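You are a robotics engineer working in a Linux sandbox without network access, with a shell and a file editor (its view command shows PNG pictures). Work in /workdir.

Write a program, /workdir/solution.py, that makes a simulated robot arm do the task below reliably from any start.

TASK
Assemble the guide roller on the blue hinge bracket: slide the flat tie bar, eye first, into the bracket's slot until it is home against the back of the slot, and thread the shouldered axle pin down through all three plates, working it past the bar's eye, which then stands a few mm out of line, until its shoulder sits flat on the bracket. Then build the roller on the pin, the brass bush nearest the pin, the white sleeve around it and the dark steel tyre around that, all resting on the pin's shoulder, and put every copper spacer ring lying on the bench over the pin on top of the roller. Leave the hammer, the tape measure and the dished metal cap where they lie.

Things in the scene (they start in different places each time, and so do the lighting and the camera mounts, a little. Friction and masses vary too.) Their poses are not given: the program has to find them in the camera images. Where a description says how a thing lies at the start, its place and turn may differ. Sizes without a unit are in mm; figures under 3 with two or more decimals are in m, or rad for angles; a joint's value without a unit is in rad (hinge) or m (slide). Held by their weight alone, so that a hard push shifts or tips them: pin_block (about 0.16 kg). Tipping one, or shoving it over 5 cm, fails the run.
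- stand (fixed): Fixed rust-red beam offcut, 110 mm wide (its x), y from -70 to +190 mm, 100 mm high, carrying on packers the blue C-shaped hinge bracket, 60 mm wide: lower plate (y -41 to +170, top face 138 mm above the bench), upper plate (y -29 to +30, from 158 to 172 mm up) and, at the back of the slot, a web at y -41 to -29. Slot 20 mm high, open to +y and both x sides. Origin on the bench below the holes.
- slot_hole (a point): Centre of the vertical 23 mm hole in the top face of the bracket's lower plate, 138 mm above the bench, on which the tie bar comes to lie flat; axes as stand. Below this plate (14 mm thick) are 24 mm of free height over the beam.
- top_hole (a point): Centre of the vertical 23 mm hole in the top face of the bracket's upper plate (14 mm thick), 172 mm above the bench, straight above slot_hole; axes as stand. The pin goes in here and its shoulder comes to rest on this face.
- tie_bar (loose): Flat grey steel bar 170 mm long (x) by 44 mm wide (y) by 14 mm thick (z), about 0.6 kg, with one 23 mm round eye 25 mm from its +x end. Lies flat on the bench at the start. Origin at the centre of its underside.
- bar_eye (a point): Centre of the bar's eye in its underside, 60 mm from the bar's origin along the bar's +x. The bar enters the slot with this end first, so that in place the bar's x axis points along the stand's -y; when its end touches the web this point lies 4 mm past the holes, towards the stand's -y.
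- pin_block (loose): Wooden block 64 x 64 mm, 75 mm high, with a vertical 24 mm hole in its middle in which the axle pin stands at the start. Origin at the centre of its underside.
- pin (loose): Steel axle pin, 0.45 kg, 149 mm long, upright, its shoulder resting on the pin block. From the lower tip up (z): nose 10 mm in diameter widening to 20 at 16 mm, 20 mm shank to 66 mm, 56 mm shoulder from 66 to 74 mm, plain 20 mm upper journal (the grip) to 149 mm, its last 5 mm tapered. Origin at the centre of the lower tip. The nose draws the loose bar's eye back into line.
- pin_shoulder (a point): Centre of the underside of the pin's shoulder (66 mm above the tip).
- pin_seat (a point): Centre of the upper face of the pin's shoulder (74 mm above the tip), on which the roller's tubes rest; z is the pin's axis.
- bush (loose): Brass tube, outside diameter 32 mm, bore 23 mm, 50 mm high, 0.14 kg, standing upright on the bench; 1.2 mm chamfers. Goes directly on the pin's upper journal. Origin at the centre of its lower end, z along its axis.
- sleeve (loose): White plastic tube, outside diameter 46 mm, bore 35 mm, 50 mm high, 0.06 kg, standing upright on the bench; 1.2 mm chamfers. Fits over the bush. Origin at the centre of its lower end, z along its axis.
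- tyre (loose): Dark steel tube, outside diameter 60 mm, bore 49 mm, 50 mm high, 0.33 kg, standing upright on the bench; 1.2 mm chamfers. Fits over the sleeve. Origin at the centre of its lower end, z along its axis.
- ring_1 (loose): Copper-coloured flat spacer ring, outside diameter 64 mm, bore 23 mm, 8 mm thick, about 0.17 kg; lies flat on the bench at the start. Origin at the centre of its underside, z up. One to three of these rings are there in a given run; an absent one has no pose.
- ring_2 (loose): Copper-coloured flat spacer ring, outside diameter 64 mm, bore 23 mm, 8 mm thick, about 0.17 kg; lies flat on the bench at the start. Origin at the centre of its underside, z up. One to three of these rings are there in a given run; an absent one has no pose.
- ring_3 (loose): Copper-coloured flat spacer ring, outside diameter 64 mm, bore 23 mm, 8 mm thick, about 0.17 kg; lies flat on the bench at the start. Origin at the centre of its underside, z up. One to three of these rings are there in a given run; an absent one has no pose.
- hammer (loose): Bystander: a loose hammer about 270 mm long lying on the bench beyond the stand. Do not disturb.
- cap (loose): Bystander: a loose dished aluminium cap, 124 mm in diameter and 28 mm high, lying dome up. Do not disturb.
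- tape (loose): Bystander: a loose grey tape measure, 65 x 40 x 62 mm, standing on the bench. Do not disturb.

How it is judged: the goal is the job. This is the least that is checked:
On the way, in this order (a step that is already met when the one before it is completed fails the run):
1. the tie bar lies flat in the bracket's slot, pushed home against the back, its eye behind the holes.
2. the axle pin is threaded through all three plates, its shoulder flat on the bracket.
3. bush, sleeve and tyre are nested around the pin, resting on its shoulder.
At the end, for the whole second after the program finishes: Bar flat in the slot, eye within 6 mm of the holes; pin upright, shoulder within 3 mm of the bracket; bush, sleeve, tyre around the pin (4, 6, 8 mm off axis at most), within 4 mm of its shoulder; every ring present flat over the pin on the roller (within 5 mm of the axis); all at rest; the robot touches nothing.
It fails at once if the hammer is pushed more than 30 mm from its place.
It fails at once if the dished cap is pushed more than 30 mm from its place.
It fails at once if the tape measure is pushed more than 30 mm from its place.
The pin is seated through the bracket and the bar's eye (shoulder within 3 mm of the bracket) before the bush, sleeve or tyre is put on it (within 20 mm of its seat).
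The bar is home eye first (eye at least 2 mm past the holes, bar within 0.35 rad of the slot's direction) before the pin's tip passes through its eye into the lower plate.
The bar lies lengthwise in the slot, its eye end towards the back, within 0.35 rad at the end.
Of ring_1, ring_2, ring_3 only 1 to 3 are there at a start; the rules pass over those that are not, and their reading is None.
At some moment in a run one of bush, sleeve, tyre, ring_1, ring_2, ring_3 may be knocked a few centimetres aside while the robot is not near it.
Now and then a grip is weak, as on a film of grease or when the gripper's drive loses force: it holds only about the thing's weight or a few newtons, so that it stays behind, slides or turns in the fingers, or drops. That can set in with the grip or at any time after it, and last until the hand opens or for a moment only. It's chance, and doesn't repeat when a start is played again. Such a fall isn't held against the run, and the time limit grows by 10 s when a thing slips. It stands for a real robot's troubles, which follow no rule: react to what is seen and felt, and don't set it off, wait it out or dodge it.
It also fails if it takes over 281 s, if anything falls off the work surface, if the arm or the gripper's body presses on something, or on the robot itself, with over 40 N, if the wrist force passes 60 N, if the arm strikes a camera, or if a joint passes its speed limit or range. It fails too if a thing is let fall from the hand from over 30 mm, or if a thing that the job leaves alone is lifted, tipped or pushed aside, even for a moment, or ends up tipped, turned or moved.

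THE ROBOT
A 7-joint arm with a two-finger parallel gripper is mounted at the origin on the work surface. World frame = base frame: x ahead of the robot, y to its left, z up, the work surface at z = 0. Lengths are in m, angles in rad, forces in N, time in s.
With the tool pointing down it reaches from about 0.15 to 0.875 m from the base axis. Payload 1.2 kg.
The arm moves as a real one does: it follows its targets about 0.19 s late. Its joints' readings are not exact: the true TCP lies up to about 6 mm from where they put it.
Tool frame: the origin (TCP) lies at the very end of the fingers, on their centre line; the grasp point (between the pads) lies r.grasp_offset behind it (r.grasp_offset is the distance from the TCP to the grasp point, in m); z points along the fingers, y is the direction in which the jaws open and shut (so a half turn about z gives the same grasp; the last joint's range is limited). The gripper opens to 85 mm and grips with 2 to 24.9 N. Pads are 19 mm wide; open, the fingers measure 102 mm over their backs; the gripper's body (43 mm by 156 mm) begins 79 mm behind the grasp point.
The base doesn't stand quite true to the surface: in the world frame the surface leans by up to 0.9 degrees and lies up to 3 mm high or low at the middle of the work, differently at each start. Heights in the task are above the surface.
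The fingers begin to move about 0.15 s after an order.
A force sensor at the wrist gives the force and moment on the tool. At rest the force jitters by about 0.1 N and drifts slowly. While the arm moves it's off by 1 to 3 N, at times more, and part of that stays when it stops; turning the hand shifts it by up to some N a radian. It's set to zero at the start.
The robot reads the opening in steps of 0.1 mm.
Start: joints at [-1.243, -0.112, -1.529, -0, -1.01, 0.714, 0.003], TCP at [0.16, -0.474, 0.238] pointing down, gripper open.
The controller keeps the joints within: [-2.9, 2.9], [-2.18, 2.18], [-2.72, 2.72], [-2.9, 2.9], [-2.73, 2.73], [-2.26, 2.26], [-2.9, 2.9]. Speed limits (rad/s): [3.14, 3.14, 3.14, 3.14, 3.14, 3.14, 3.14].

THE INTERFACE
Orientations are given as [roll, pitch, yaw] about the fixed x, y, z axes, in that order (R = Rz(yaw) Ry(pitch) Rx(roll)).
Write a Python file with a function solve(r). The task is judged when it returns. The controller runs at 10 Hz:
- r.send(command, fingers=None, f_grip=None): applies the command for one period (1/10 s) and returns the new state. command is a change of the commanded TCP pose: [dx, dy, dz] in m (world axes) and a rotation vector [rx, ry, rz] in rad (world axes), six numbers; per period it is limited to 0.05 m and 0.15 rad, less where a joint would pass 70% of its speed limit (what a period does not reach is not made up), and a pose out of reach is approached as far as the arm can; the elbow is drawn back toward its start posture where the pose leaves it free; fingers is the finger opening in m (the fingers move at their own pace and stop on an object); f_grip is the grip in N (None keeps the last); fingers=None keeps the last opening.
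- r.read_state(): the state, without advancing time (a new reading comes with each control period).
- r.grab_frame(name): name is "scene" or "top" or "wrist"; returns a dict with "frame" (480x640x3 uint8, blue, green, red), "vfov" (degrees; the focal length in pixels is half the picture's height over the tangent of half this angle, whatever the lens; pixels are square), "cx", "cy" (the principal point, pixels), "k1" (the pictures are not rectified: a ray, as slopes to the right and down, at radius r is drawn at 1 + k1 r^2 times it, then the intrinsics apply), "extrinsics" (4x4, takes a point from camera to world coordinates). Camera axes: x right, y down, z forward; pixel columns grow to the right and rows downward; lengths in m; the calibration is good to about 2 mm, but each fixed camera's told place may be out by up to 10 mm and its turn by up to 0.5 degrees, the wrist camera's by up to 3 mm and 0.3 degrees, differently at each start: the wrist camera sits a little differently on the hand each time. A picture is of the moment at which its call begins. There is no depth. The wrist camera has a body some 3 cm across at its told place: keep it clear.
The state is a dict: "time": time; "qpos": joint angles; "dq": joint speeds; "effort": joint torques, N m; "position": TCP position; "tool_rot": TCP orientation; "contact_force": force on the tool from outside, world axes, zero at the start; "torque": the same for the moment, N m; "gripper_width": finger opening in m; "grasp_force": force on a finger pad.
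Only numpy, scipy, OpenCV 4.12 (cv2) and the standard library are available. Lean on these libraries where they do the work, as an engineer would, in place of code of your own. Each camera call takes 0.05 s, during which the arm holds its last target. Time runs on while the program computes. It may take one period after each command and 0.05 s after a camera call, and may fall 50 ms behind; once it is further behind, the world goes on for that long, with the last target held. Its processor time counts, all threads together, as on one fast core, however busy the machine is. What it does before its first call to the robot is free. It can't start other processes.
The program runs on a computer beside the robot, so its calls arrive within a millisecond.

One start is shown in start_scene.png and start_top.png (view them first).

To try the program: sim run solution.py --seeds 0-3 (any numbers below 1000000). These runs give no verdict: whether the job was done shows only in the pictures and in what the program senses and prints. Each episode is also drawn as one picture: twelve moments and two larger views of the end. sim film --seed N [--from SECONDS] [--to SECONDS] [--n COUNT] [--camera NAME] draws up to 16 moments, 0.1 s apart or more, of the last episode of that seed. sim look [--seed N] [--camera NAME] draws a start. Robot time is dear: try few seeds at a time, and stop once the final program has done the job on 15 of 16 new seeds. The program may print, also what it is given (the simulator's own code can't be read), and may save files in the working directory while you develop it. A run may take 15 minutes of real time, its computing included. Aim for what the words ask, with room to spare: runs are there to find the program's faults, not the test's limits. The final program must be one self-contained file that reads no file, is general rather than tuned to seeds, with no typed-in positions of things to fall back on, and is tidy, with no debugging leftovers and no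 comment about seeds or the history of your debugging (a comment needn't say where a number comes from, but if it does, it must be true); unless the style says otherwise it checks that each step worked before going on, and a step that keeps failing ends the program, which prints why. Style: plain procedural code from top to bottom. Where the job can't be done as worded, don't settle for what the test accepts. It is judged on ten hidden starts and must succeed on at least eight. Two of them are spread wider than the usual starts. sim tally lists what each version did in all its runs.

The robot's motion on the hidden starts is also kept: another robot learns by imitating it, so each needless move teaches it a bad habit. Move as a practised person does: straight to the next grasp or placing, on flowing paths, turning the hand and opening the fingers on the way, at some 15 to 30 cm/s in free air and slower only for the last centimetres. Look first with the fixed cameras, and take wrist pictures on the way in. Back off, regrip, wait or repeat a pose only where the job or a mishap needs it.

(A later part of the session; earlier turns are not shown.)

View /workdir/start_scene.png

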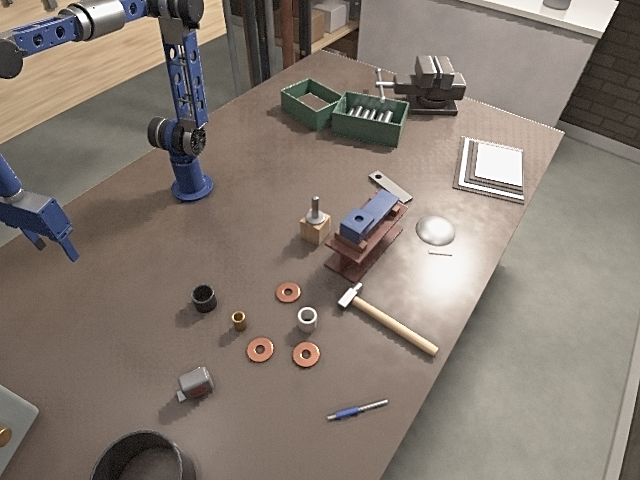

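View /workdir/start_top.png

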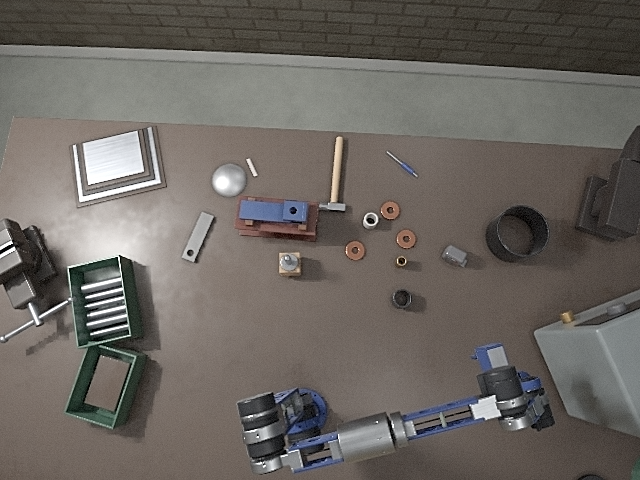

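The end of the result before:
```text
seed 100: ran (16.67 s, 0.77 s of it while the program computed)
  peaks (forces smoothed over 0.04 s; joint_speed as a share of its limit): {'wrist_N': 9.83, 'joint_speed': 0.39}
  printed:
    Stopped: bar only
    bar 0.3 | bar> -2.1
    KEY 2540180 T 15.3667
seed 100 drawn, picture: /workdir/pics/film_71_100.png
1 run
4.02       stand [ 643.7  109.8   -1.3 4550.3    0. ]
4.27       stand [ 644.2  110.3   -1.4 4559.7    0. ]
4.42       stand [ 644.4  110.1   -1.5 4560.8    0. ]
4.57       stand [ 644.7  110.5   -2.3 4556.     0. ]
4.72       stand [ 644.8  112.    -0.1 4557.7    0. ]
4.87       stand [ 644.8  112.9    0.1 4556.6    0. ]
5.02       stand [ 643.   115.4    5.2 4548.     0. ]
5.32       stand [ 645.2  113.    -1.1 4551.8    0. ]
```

```bash
cd /workdir && cat p1.py p2.py > solution.py && sim run solution.py --seeds 104-107 | grep -v drawn; sim tally | tail -2
```

```text
seed 104: ran (68.01 s, 0.96 s of it while the program computed)
  peaks (forces smoothed over 0.04 s; joint_speed as a share of its limit): {'wrist_N': 9.96, 'joint_speed': 0.26}
  printed:
    Assembled, with 2 spacer ring(s).
seed 105: ran (68.49 s, 0.89 s of it while the program computed)
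  peaks (forces smoothed over 0.04 s; joint_speed as a share of its limit): {'wrist_N': 9.71, 'joint_speed': 0.23}
  printed:
    31.0 s: a tyre has been knocked aside
    34.9 s: the grip gave way before the lift
    Assembled, with 2 spacer ring(s).
seed 106: ran (60.84 s, 0.84 s of it while the program computed)
  peaks (forces smoothed over 0.04 s; joint_speed as a share of its limit): {'wrist_N': 10.61, 'joint_speed': 0.32}
  printed:
    Assembled, with 1 spacer ring(s).
seed 107: ran (69.15 s, 0.9 s of it while the program computed)
  peaks (forces smoothed over 0.04 s; joint_speed as a share of its limit): {'wrist_N': 9.52, 'joint_speed': 0.27}
  printed:
    39.6 s: a tyre has been knocked aside
    Assembled, with 2 spacer ring(s).
4 run
version 28, dev.py: 1 runs, on seeds 100; peak wrist force 10 N, highest fall 0 mm, largest shift of a thing to be left alone 0 mm
version 29, solution.py as it stands: 4 runs, on seeds 104-107; peak wrist force 11 N, highest fall 0 mm, largest shift of a thing to be left alone 7 mm
```

```bash
cd /workdir && cat > ends.py <<'E'
import sys,glob,cv2,numpy as np,os
I=[]
for sd in sys.argv[1:]:
    im=cv2.imread(max(glob.glob(f'pics/film_*_{sd}.png'),key=os.path.getmtime))
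    a=cv2.resize(im[450:675,900:1200][40:200,90:260],(478,450),interpolation=cv2.INTER_CUBIC)
    I.append(cv2.putText(np.hstack([im[675:],a]),sd,(10,60),0,1,(0,255,255),2))
cv2.imwrite('m.png',np.vstack(I))
E
python3 ends.py 104 105 106 107
```

View /workdir/m.png

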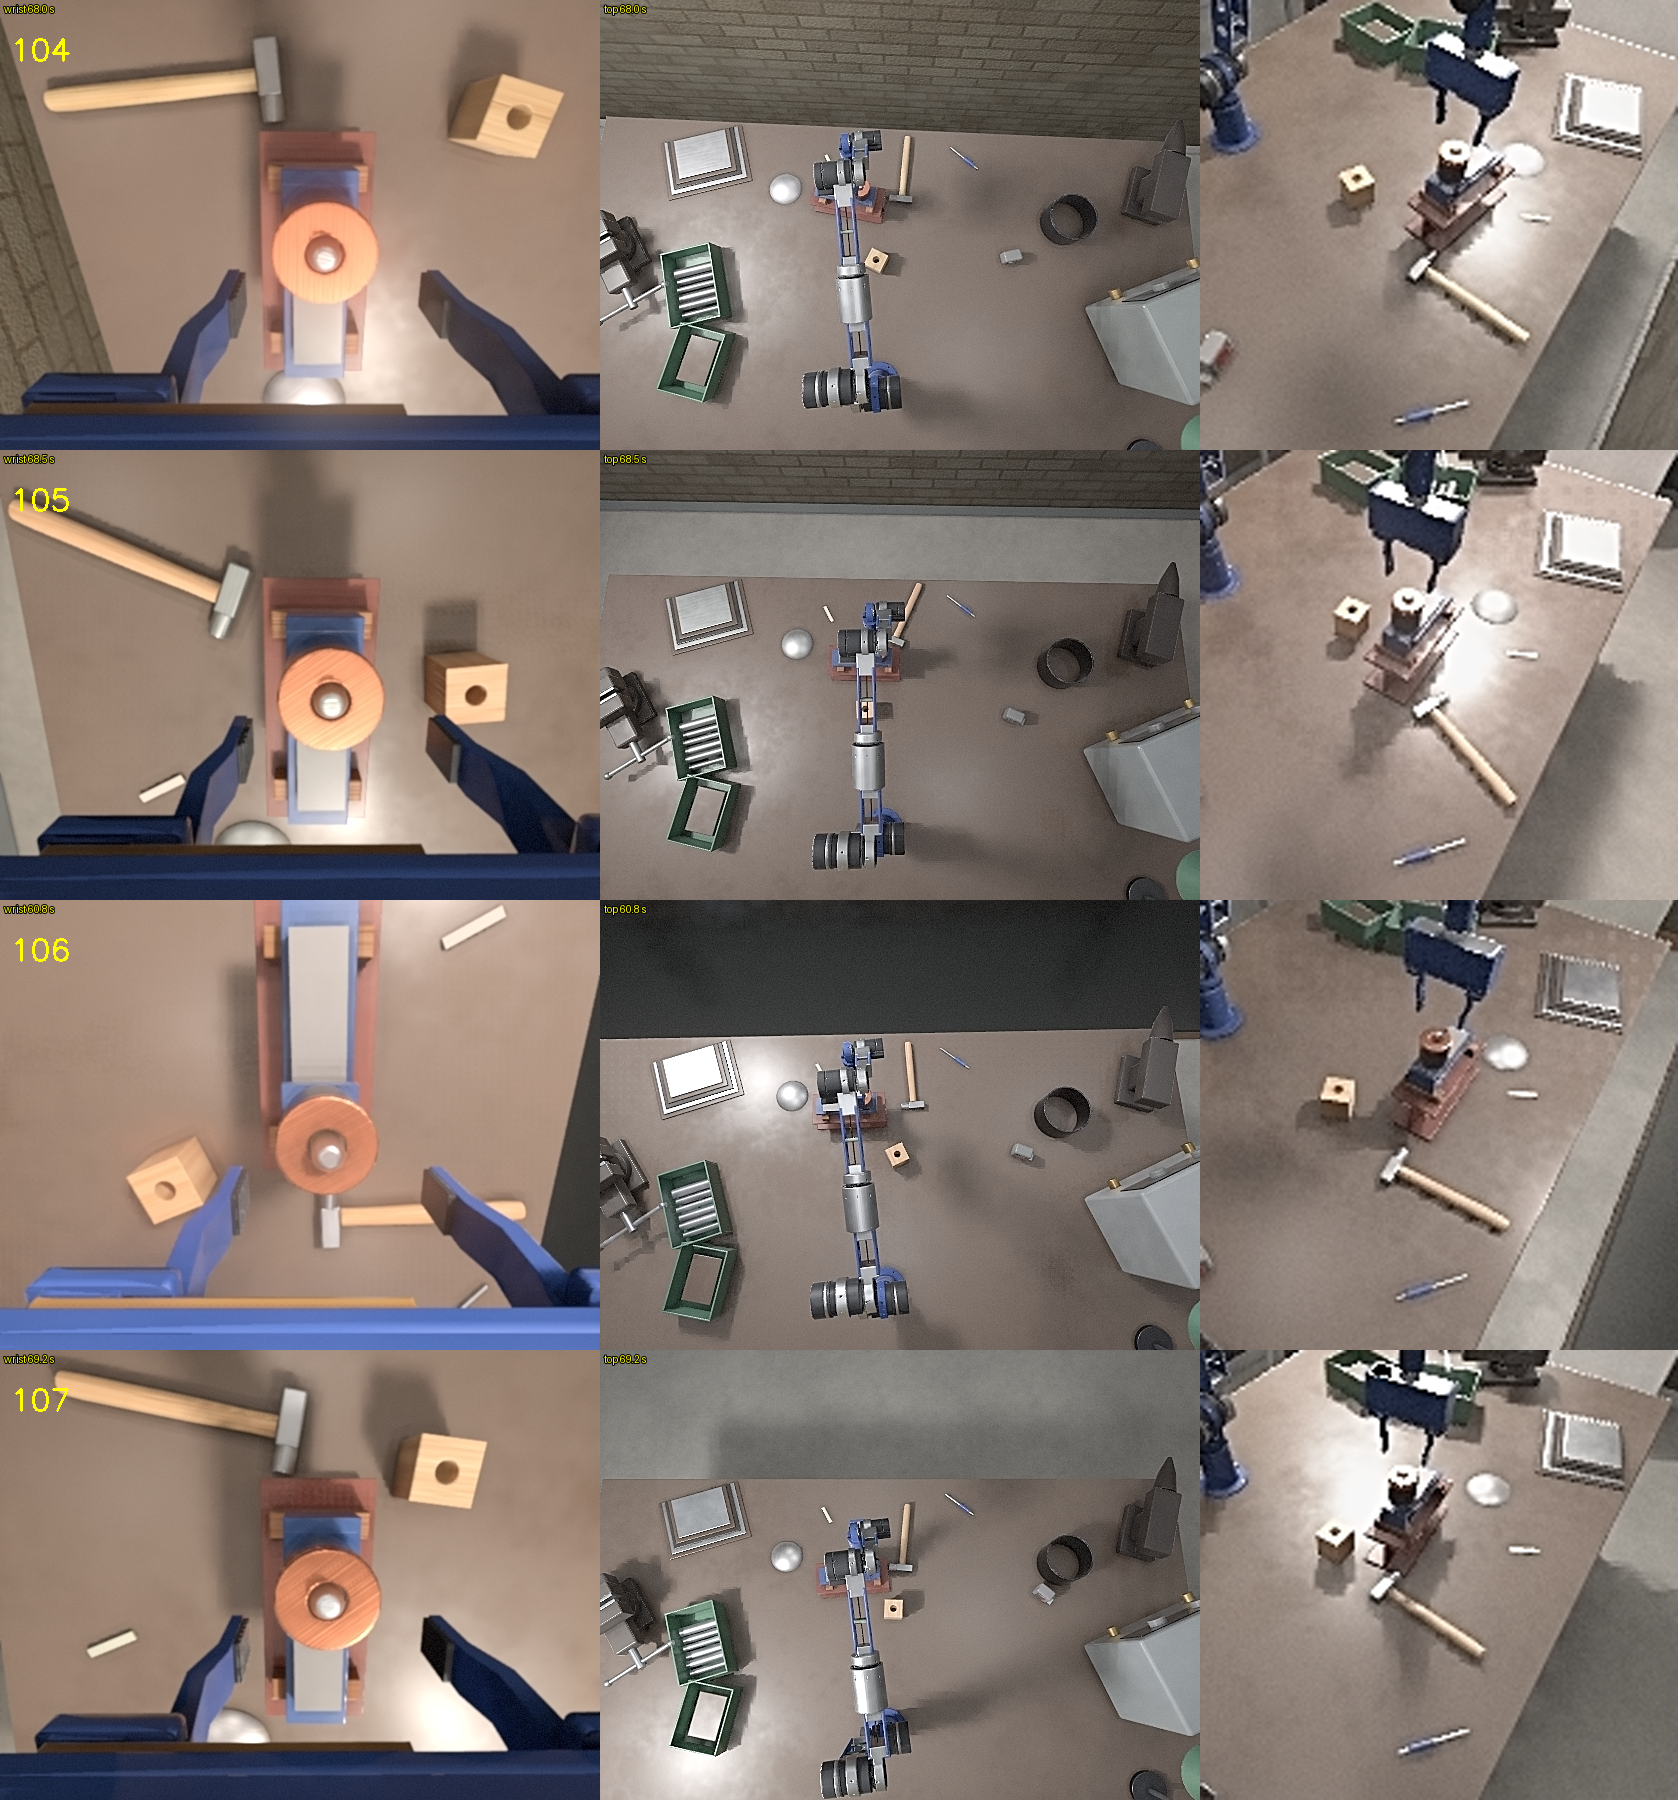

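```bash
cd /workdir && sim run solution.py --seeds 108-111 | grep -v drawn; sim tally | tail -1; python3 ends.py 108 109 110 111
```

View /workdir/m.png

```text
seed 108: ran (58.75 s, 0.9 s of it while the program computed)
  peaks (forces smoothed over 0.04 s; joint_speed as a share of its limit): {'wrist_N': 10.15, 'joint_speed': 0.38}
  printed:
    39.4 s: a tyre has been knocked aside
    Assembled, with 1 spacer ring(s).
seed 109: ran (59.83 s, 0.88 s of it while the program computed)
  peaks (forces smoothed over 0.04 s; joint_speed as a share of its limit): {'wrist_N': 9.37, 'joint_speed': 0.29}
  printed:
    Assembled, with 1 spacer ring(s).
seed 110: ran (62.83 s, 0.88 s of it while the program computed)
  peaks (forces smoothed over 0.04 s; joint_speed as a share of its limit): {'wrist_N': 10.02, 'joint_speed': 0.4}
  printed:
    Assembled, with 1 spacer ring(s).
seed 111: ran (61.64 s, 0.84 s of it while the program computed)
  peaks (forces smoothed over 0.04 s; joint_speed as a share of its limit): {'wrist_N': 8.8, 'joint_speed': 0.46}
  printed:
    22.5 s: a bush has been knocked aside
    Assembled, with 1 spacer ring(s).
4 run
version 29, solution.py as it stands: 8 runs, on seeds 104-111; peak wrist force 11 N, highest fall 1 mm, largest shift of a thing to be left alone 7 mm
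```

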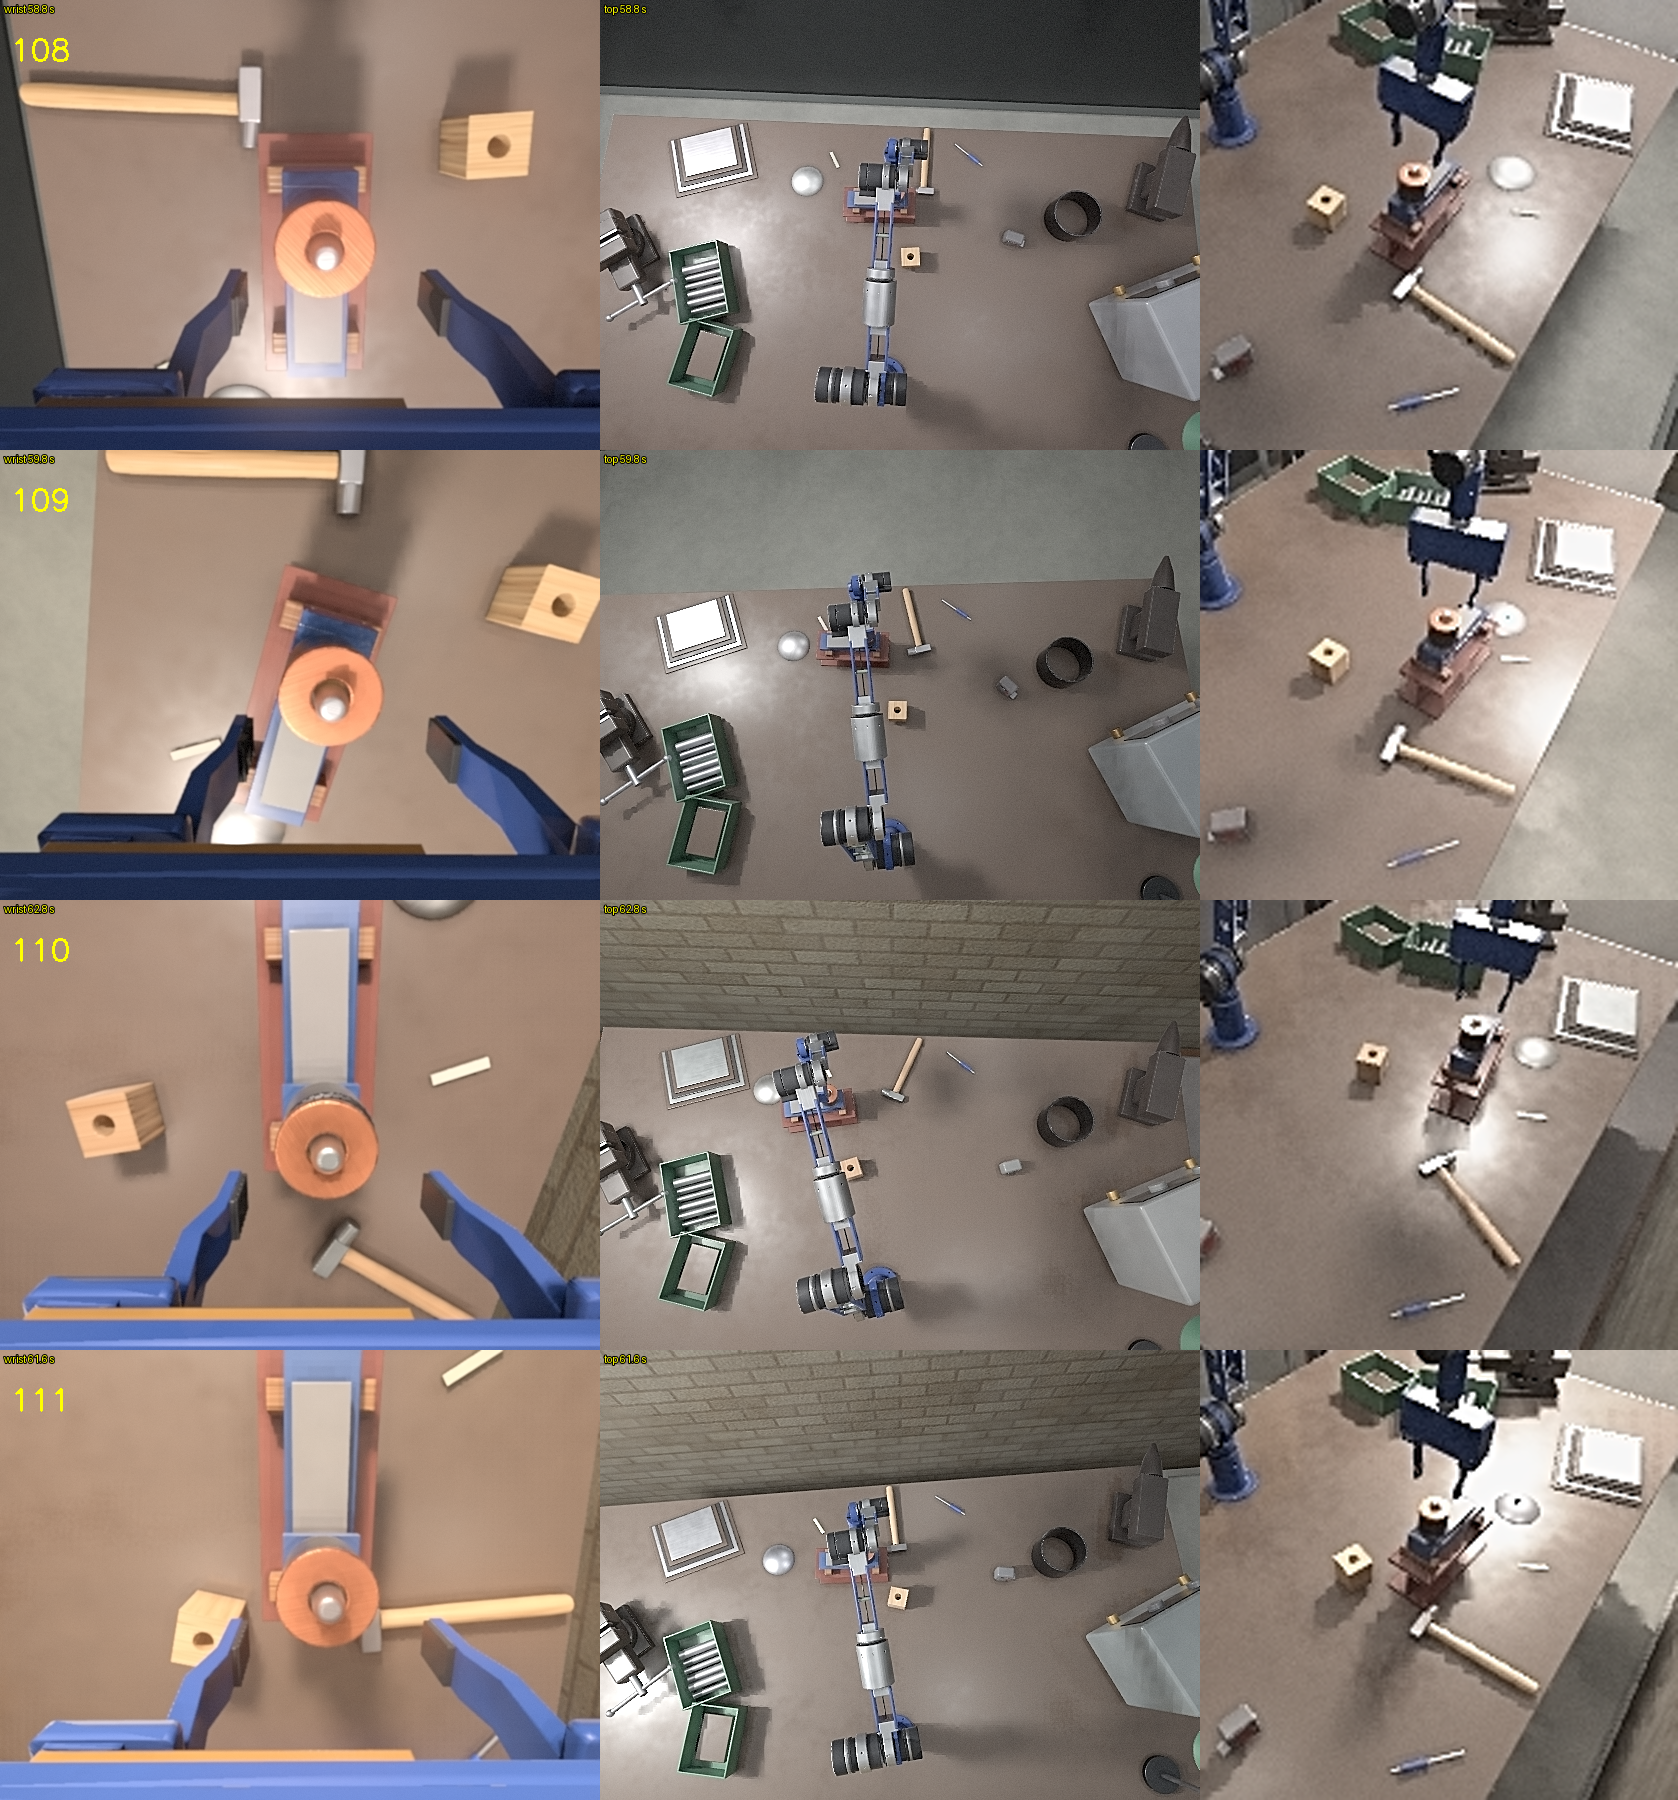

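```bash
cd /workdir && for a in "101 20.0" "102 21.8" "103 29.7" "105 31.0" "107 39.6" "108 39.4"; do set -- $a; sim film --seed $1 --from 0 --to $2 --n 2 --camera top; done > f.txt; cat f.txt; python3 - <<'E'
import cv2,numpy as np
I=[cv2.imread(l.split()[-1]) for l in open('/workdir/f.txt')];print(I[0].shape)
h=I[0].shape[0];w=h*4//3
J=[cv2.resize(np.hstack([i[int(.25*h):int(.7*h),k*w+int(.4*w):k*w+int(.85*w)] for k in (0,1)]),(800,300),interpolation=cv2.INTER_CUBIC) for i in I]
cv2.imwrite('/workdir/m.png',np.vstack([np.hstack(J[i:i+2]) for i in (0,2,4)]))
E
```

View /workdir/m.png

```text
picture: /workdir/pics/part_3_101.png
picture: /workdir/pics/part_4_102.png
picture: /workdir/pics/part_5_103.png
picture: /workdir/pics/part_6_105.png
picture: /workdir/pics/part_7_107.png
picture: /workdir/pics/part_8_108.png
(450, 1200, 3)
```

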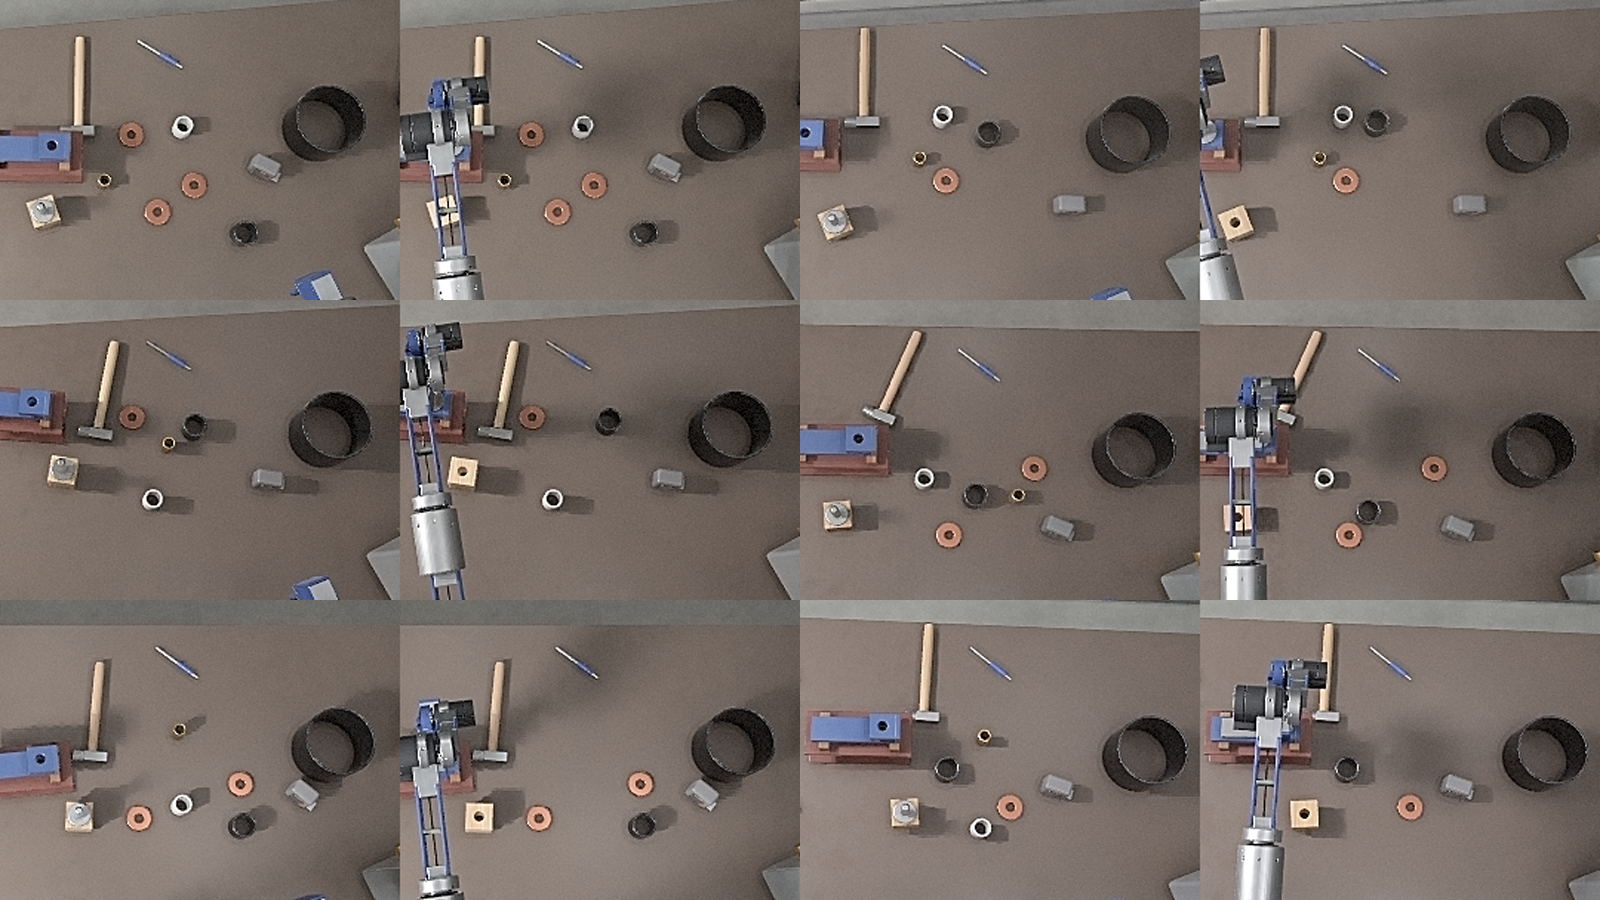

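```bash
cd /workdir && sim run solution.py --seeds 112-115 | grep -v drawn; sim tally | tail -1; python3 ends.py 112 113 114 115
```

View /workdir/m.png

```text
seed 112: ran (70.72 s, 0.92 s of it while the program computed)
  peaks (forces smoothed over 0.04 s; joint_speed as a share of its limit): {'wrist_N': 10.33, 'joint_speed': 0.26}
  printed:
    Assembled, with 2 spacer ring(s).
seed 113: ran (65.76 s, 0.91 s of it while the program computed)
  peaks (forces smoothed over 0.04 s; joint_speed as a share of its limit): {'wrist_N': 9.28, 'joint_speed': 0.25}
  printed:
    Assembled, with 2 spacer ring(s).
seed 114: ran (74.98 s, 0.88 s of it while the program computed)
  peaks (forces smoothed over 0.04 s; joint_speed as a share of its limit): {'wrist_N': 10.45, 'joint_speed': 0.24}
  printed:
    21.4 s: a sleeve has been knocked aside
    Assembled, with 3 spacer ring(s).
seed 115: ran (66.56 s, 1.06 s of it while the program computed)
  peaks (forces smoothed over 0.04 s; joint_speed as a share of its limit): {'wrist_N': 9.47, 'joint_speed': 0.49}
  printed:
    Assembled, with 2 spacer ring(s).
4 run
version 29, solution.py as it stands: 12 runs, on seeds 104-115; peak wrist force 11 N, highest fall 1 mm, largest shift of a thing to be left alone 7 mm
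```

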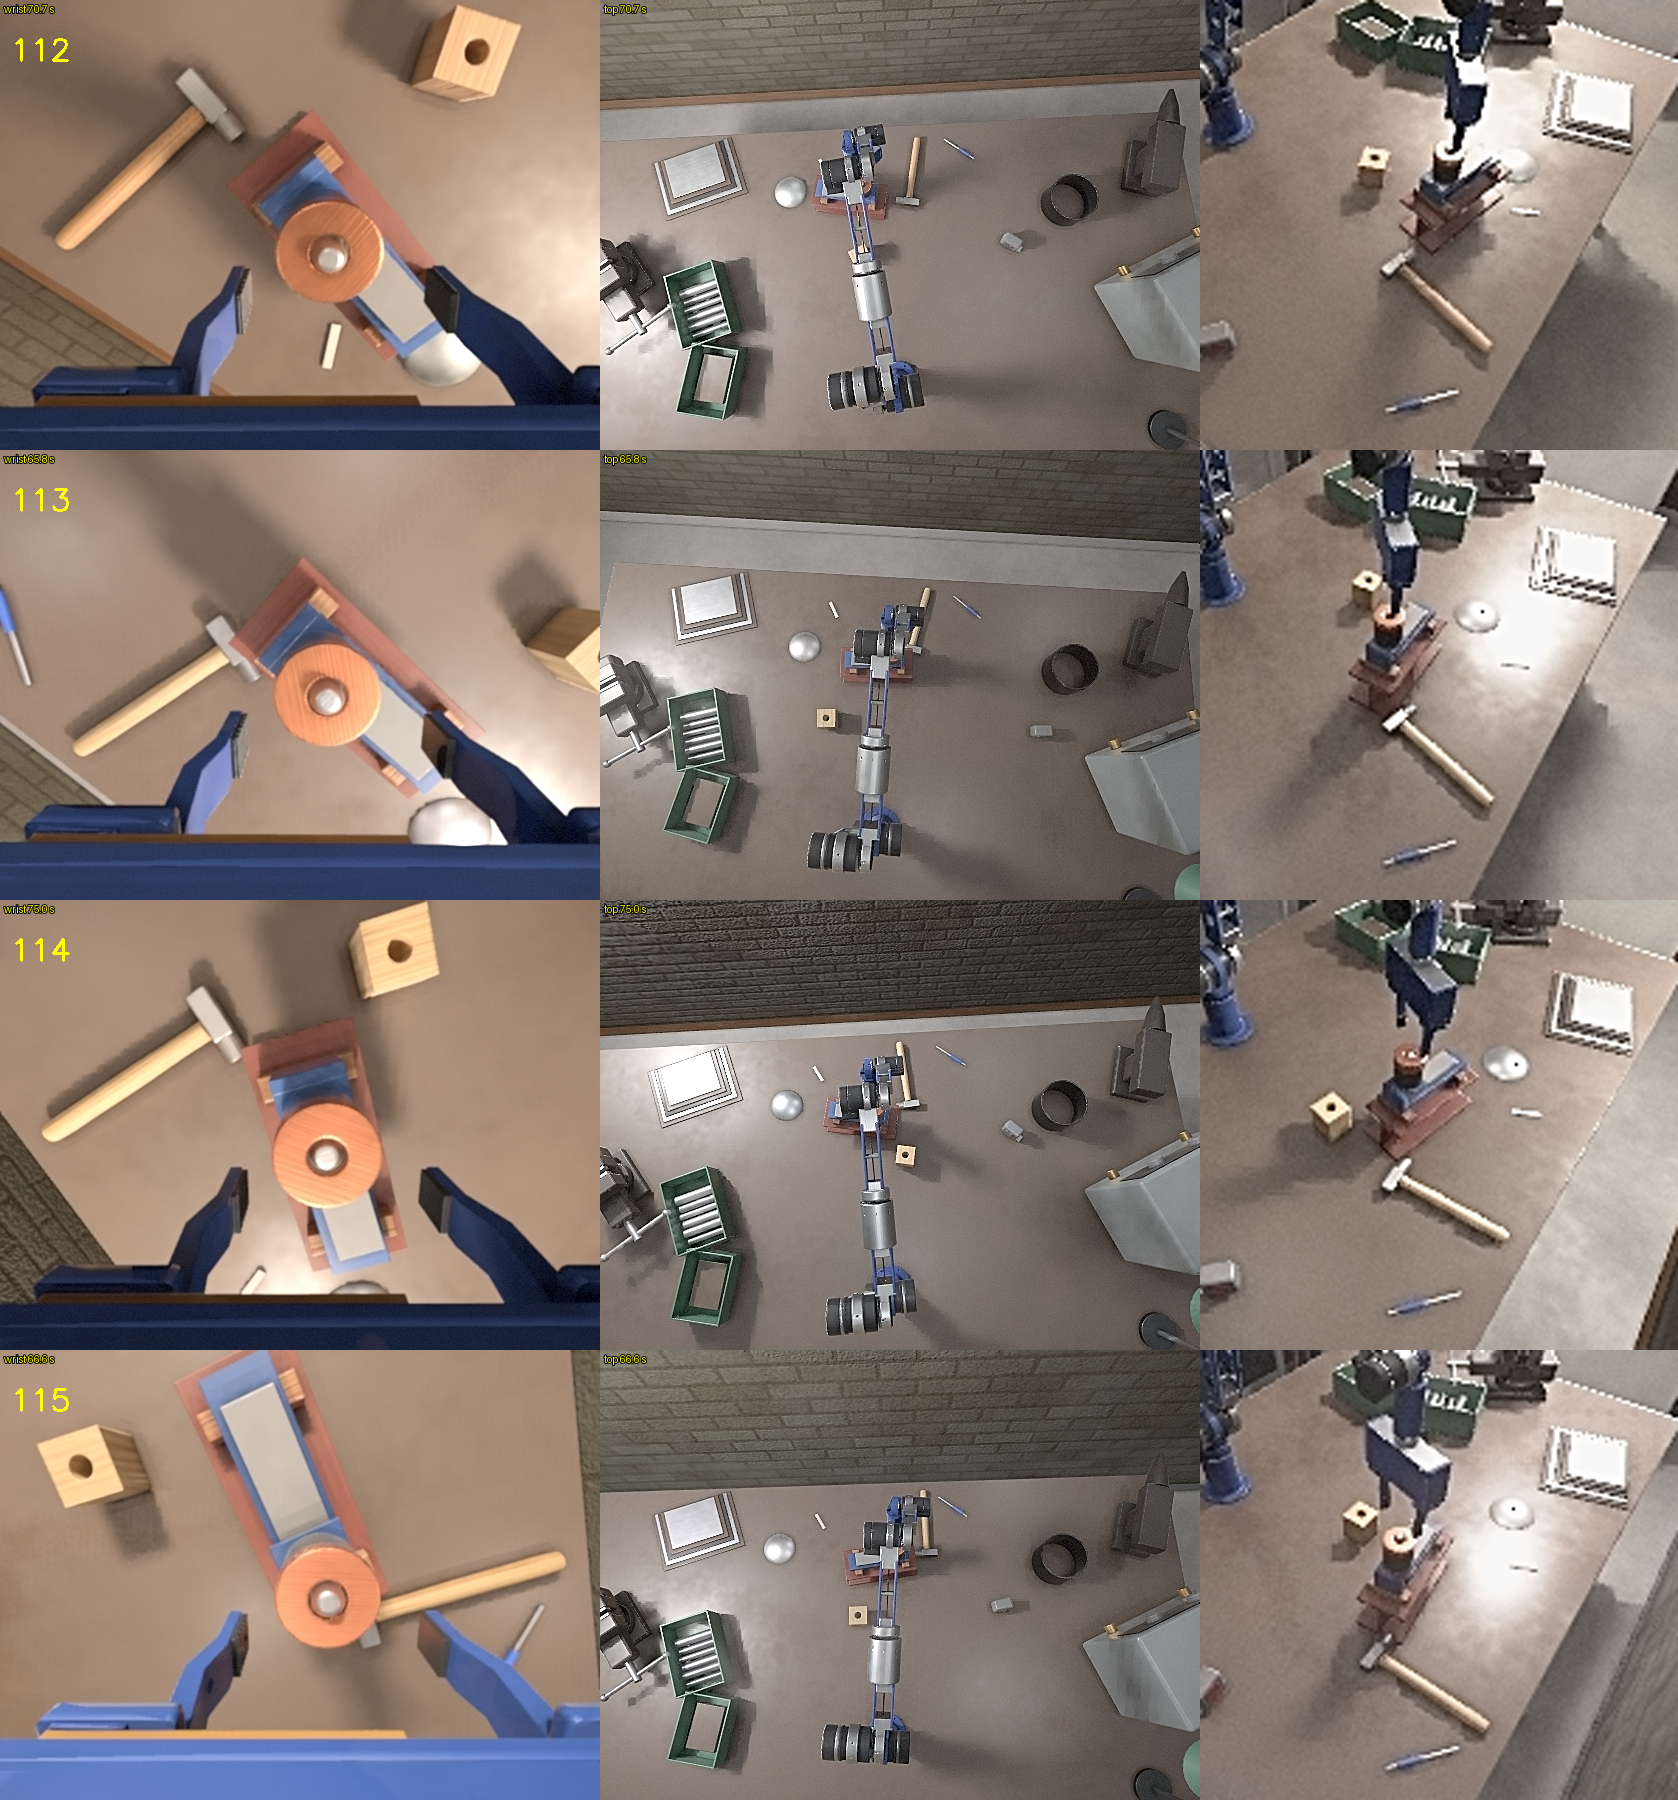

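```bash
cd /workdir && sim run solution.py --seeds 116-119 | grep -v drawn; sim tally | tail -1; python3 ends.py 116 117 118 119
```

View /workdir/m.png

```text
seed 116: ran (76.58 s, 0.98 s of it while the program computed)
  peaks (forces smoothed over 0.04 s; joint_speed as a share of its limit): {'wrist_N': 10.59, 'joint_speed': 0.48}
  printed:
    10.4 s: the wrist camera did not find the bracket
    54.9 s: a tyre has been knocked aside
    Assembled, with 1 spacer ring(s).
seed 117: ran (78.65 s, 0.9 s of it while the program computed)
  peaks (forces smoothed over 0.04 s; joint_speed as a share of its limit): {'wrist_N': 8.73, 'joint_speed': 0.47}
  printed:
    Assembled, with 3 spacer ring(s).
seed 118: ran (73.6 s, 0.9 s of it while the program computed)
  peaks (forces smoothed over 0.04 s; joint_speed as a share of its limit): {'wrist_N': 8.85, 'joint_speed': 0.38}
  printed:
    29.8 s: a tyre has been knocked aside
    Assembled, with 3 spacer ring(s).
seed 119: ran (78.37 s, 0.92 s of it while the program computed)
  peaks (forces smoothed over 0.04 s; joint_speed as a share of its limit): {'wrist_N': 8.31, 'joint_speed': 0.37}
  printed:
    41.4 s: a ring has been knocked aside
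    71.7 s: the grip gave way before the lift
    Assembled, with 3 spacer ring(s).
4 run
version 29, solution.py as it stands: 16 runs, on seeds 104-119; peak wrist force 11 N, highest fall 1 mm, largest shift of a thing to be left alone 7 mm
```

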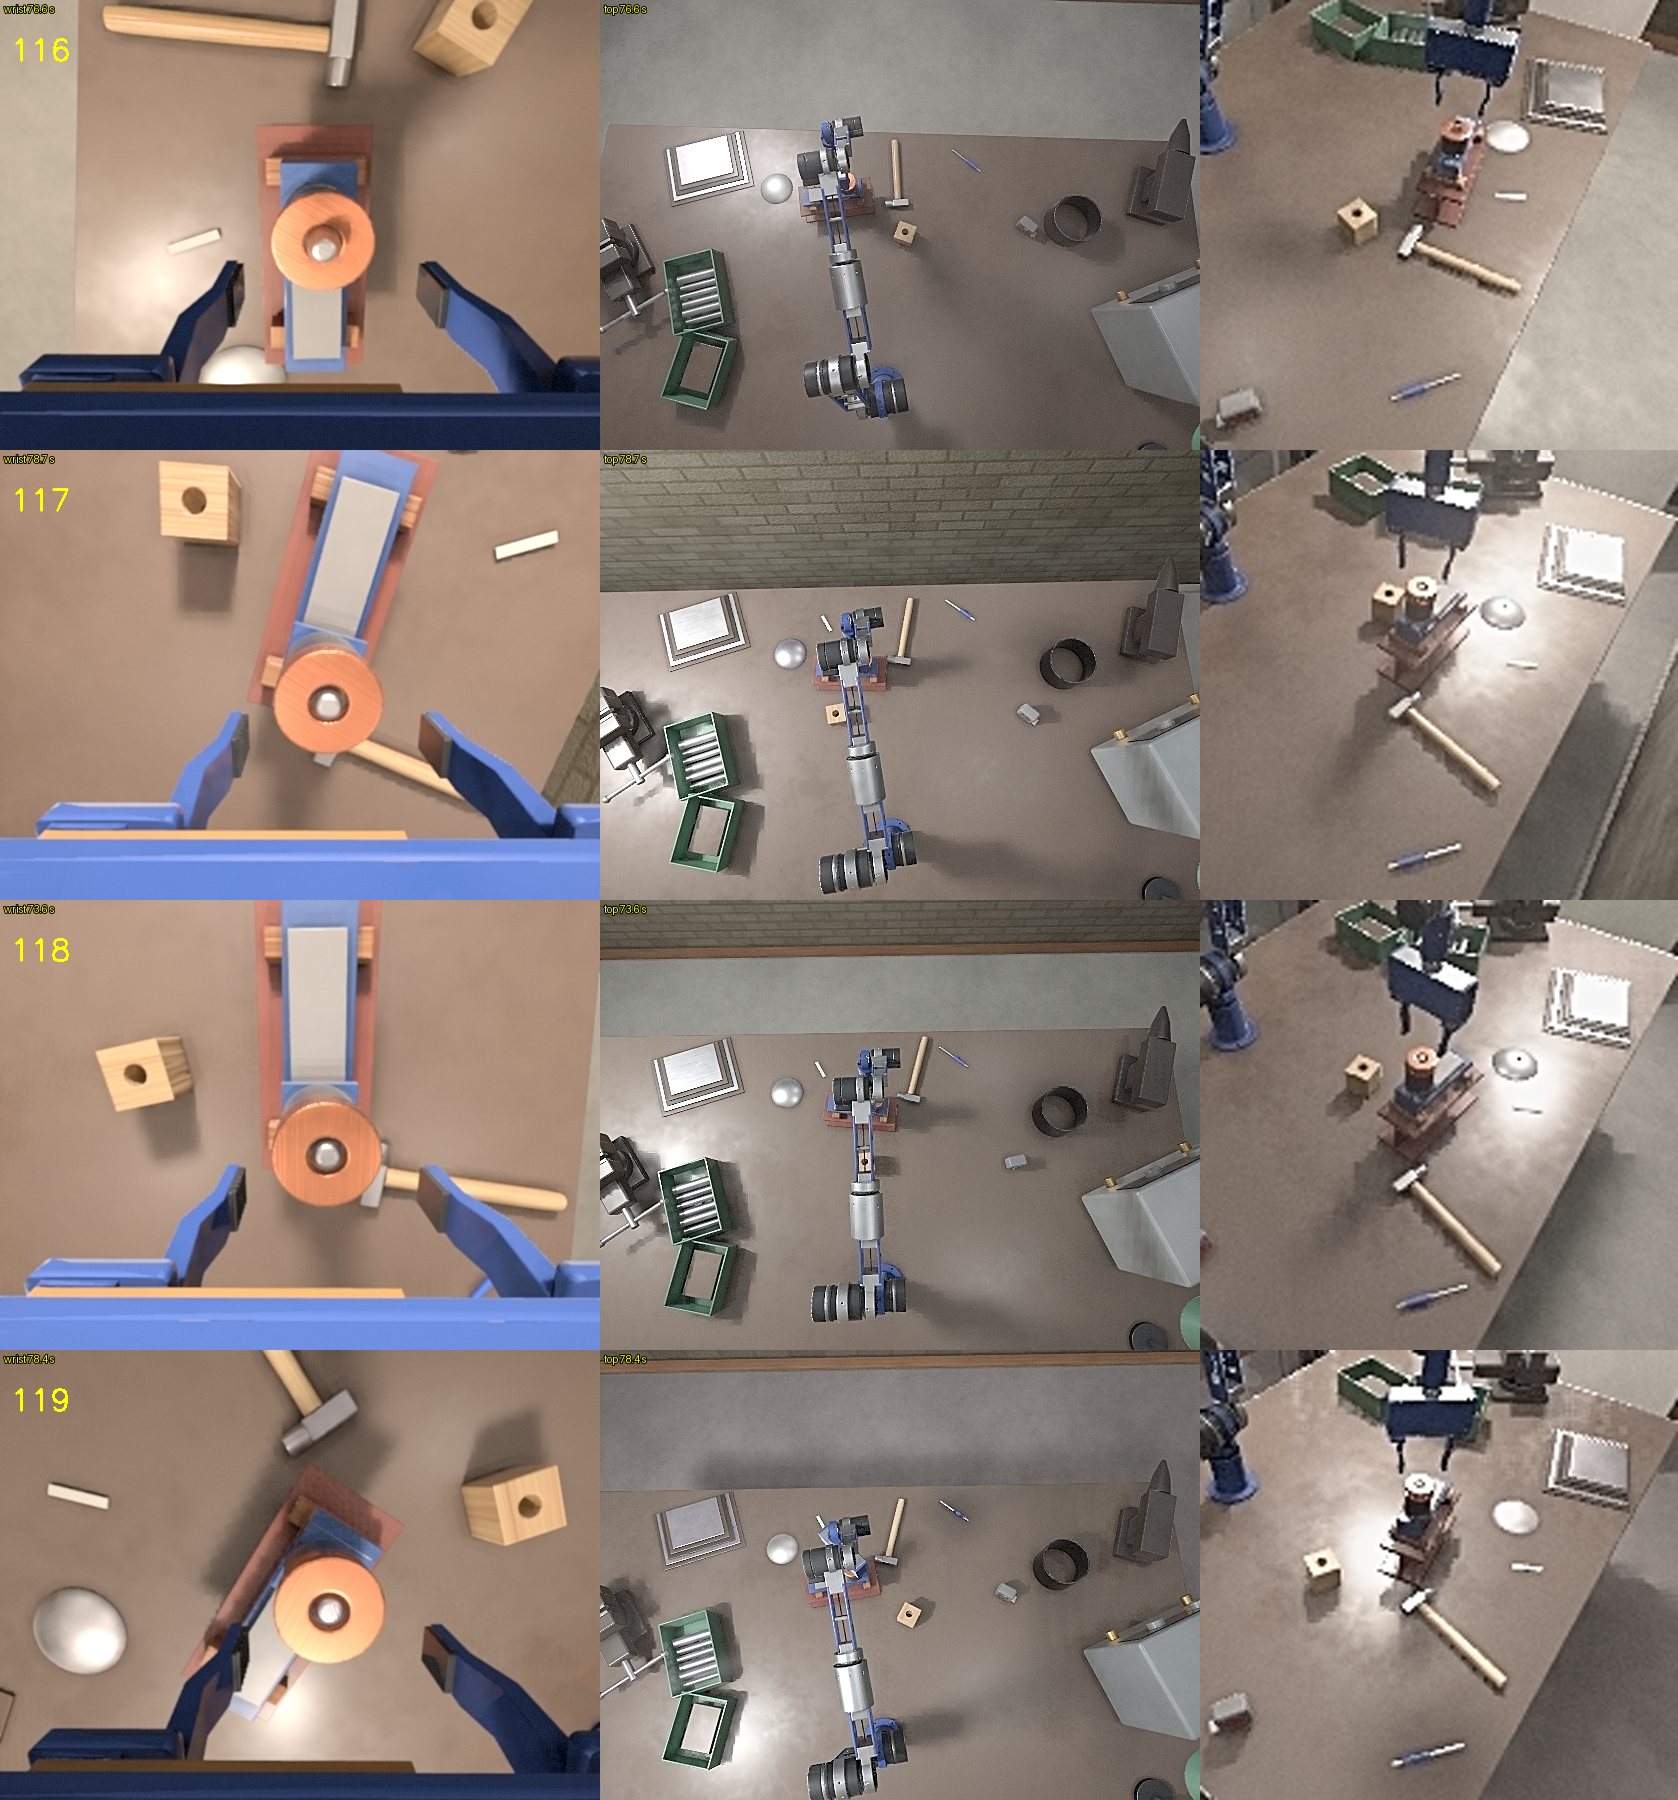

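```bash
cd /workdir && sim film --seed 116 --from 3.4 --to 5.6 --n 8 --camera wrist | tee f.txt; cp $(awk '{print $2}' f.txt) m.png; grep -nE "^import|^from|open\(|seed|debug|TODO" solution.py; grep -n "print(" solution.py; wc -l solution.py; sim tally | tail -5
```

View /workdir/m.png

```text
picture: /workdir/pics/part_9_116.png
9:from types import SimpleNamespace
11:import cv2
12:import numpy as np
13:from scipy.interpolate import CubicSpline
14:from scipy.ndimage import gaussian_filter1d
15:from scipy.spatial.transform import Rotation
1116:def move_into_the_open(job, thing):
1140:        move_into_the_open(job, thing)
886:            print(f"{job.state['time']:.1f} s: {why}")
954:                print(f"{job.state['time']:.1f} s: a {thing.kind} has been knocked aside")
1267:        print(f"{job.state['time']:.1f} s: the bar is not home yet")
1287:            print(f"{job.state['time']:.1f} s: the {thing.kind} caught on the way down")
1323:            print(f"{job.state['time']:.1f} s: {mishap}")
1346:        print(f"Assembled, with {rings} spacer ring(s).")
1348:        print("Stopped:", why)
1348 solution.py
version 25, solution.py: 4 runs, on seeds 100-103; peak wrist force 10 N, highest fall 1 mm, largest shift of a thing to be left alone 4 mm
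version 26, dev.py: 1 runs, on seeds 100; peak wrist force 10 N, highest fall 1 mm, largest shift of a thing to be left alone 0 mm
version 27, dev.py: 1 runs, on seeds 100; peak wrist force 10 N, highest fall 0 mm, largest shift of a thing to be left alone 0 mm
version 28, dev.py: 1 runs, on seeds 100; peak wrist force 10 N, highest fall 0 mm, largest shift of a thing to be left alone 0 mm
version 29, solution.py as it stands: 16 runs, on seeds 104-119; peak wrist force 11 N, highest fall 1 mm, largest shift of a thing to be left alone 7 mm
```

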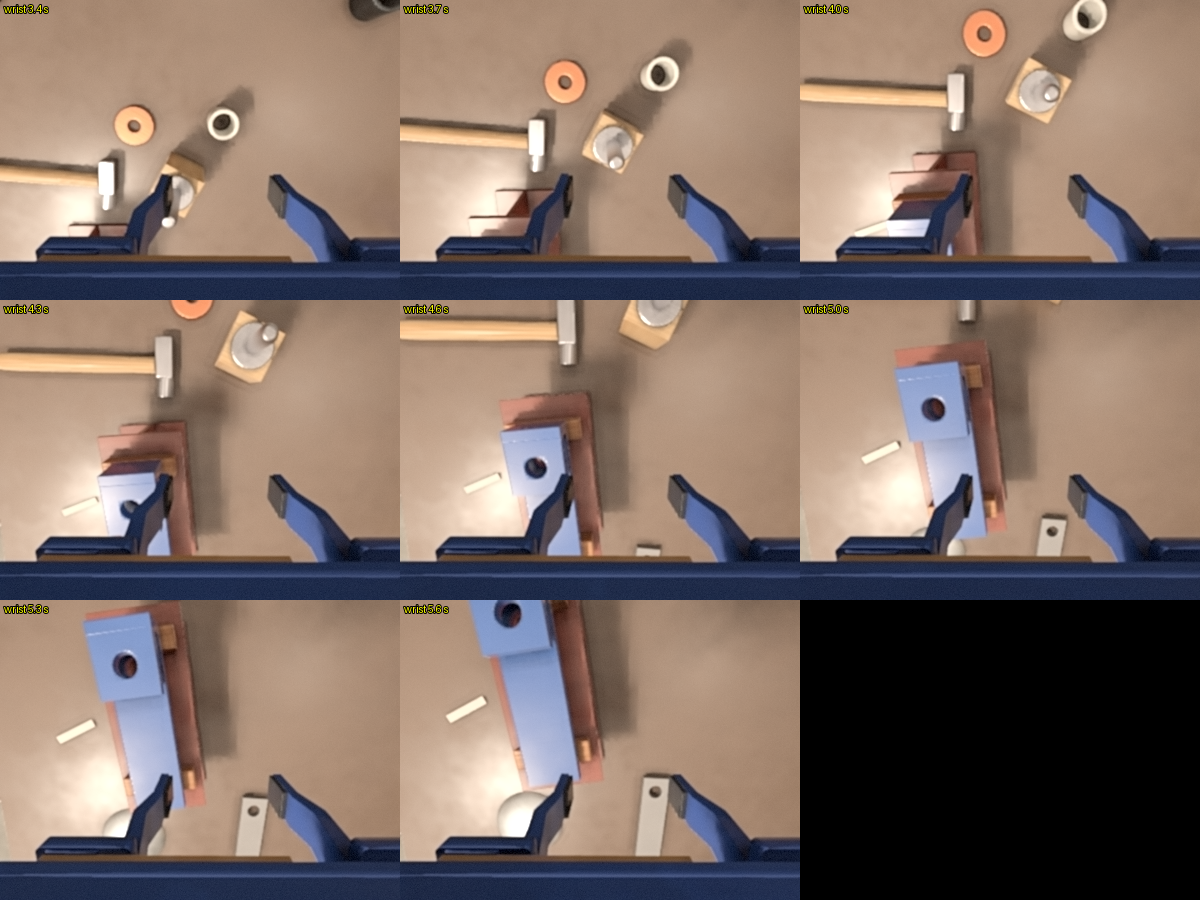

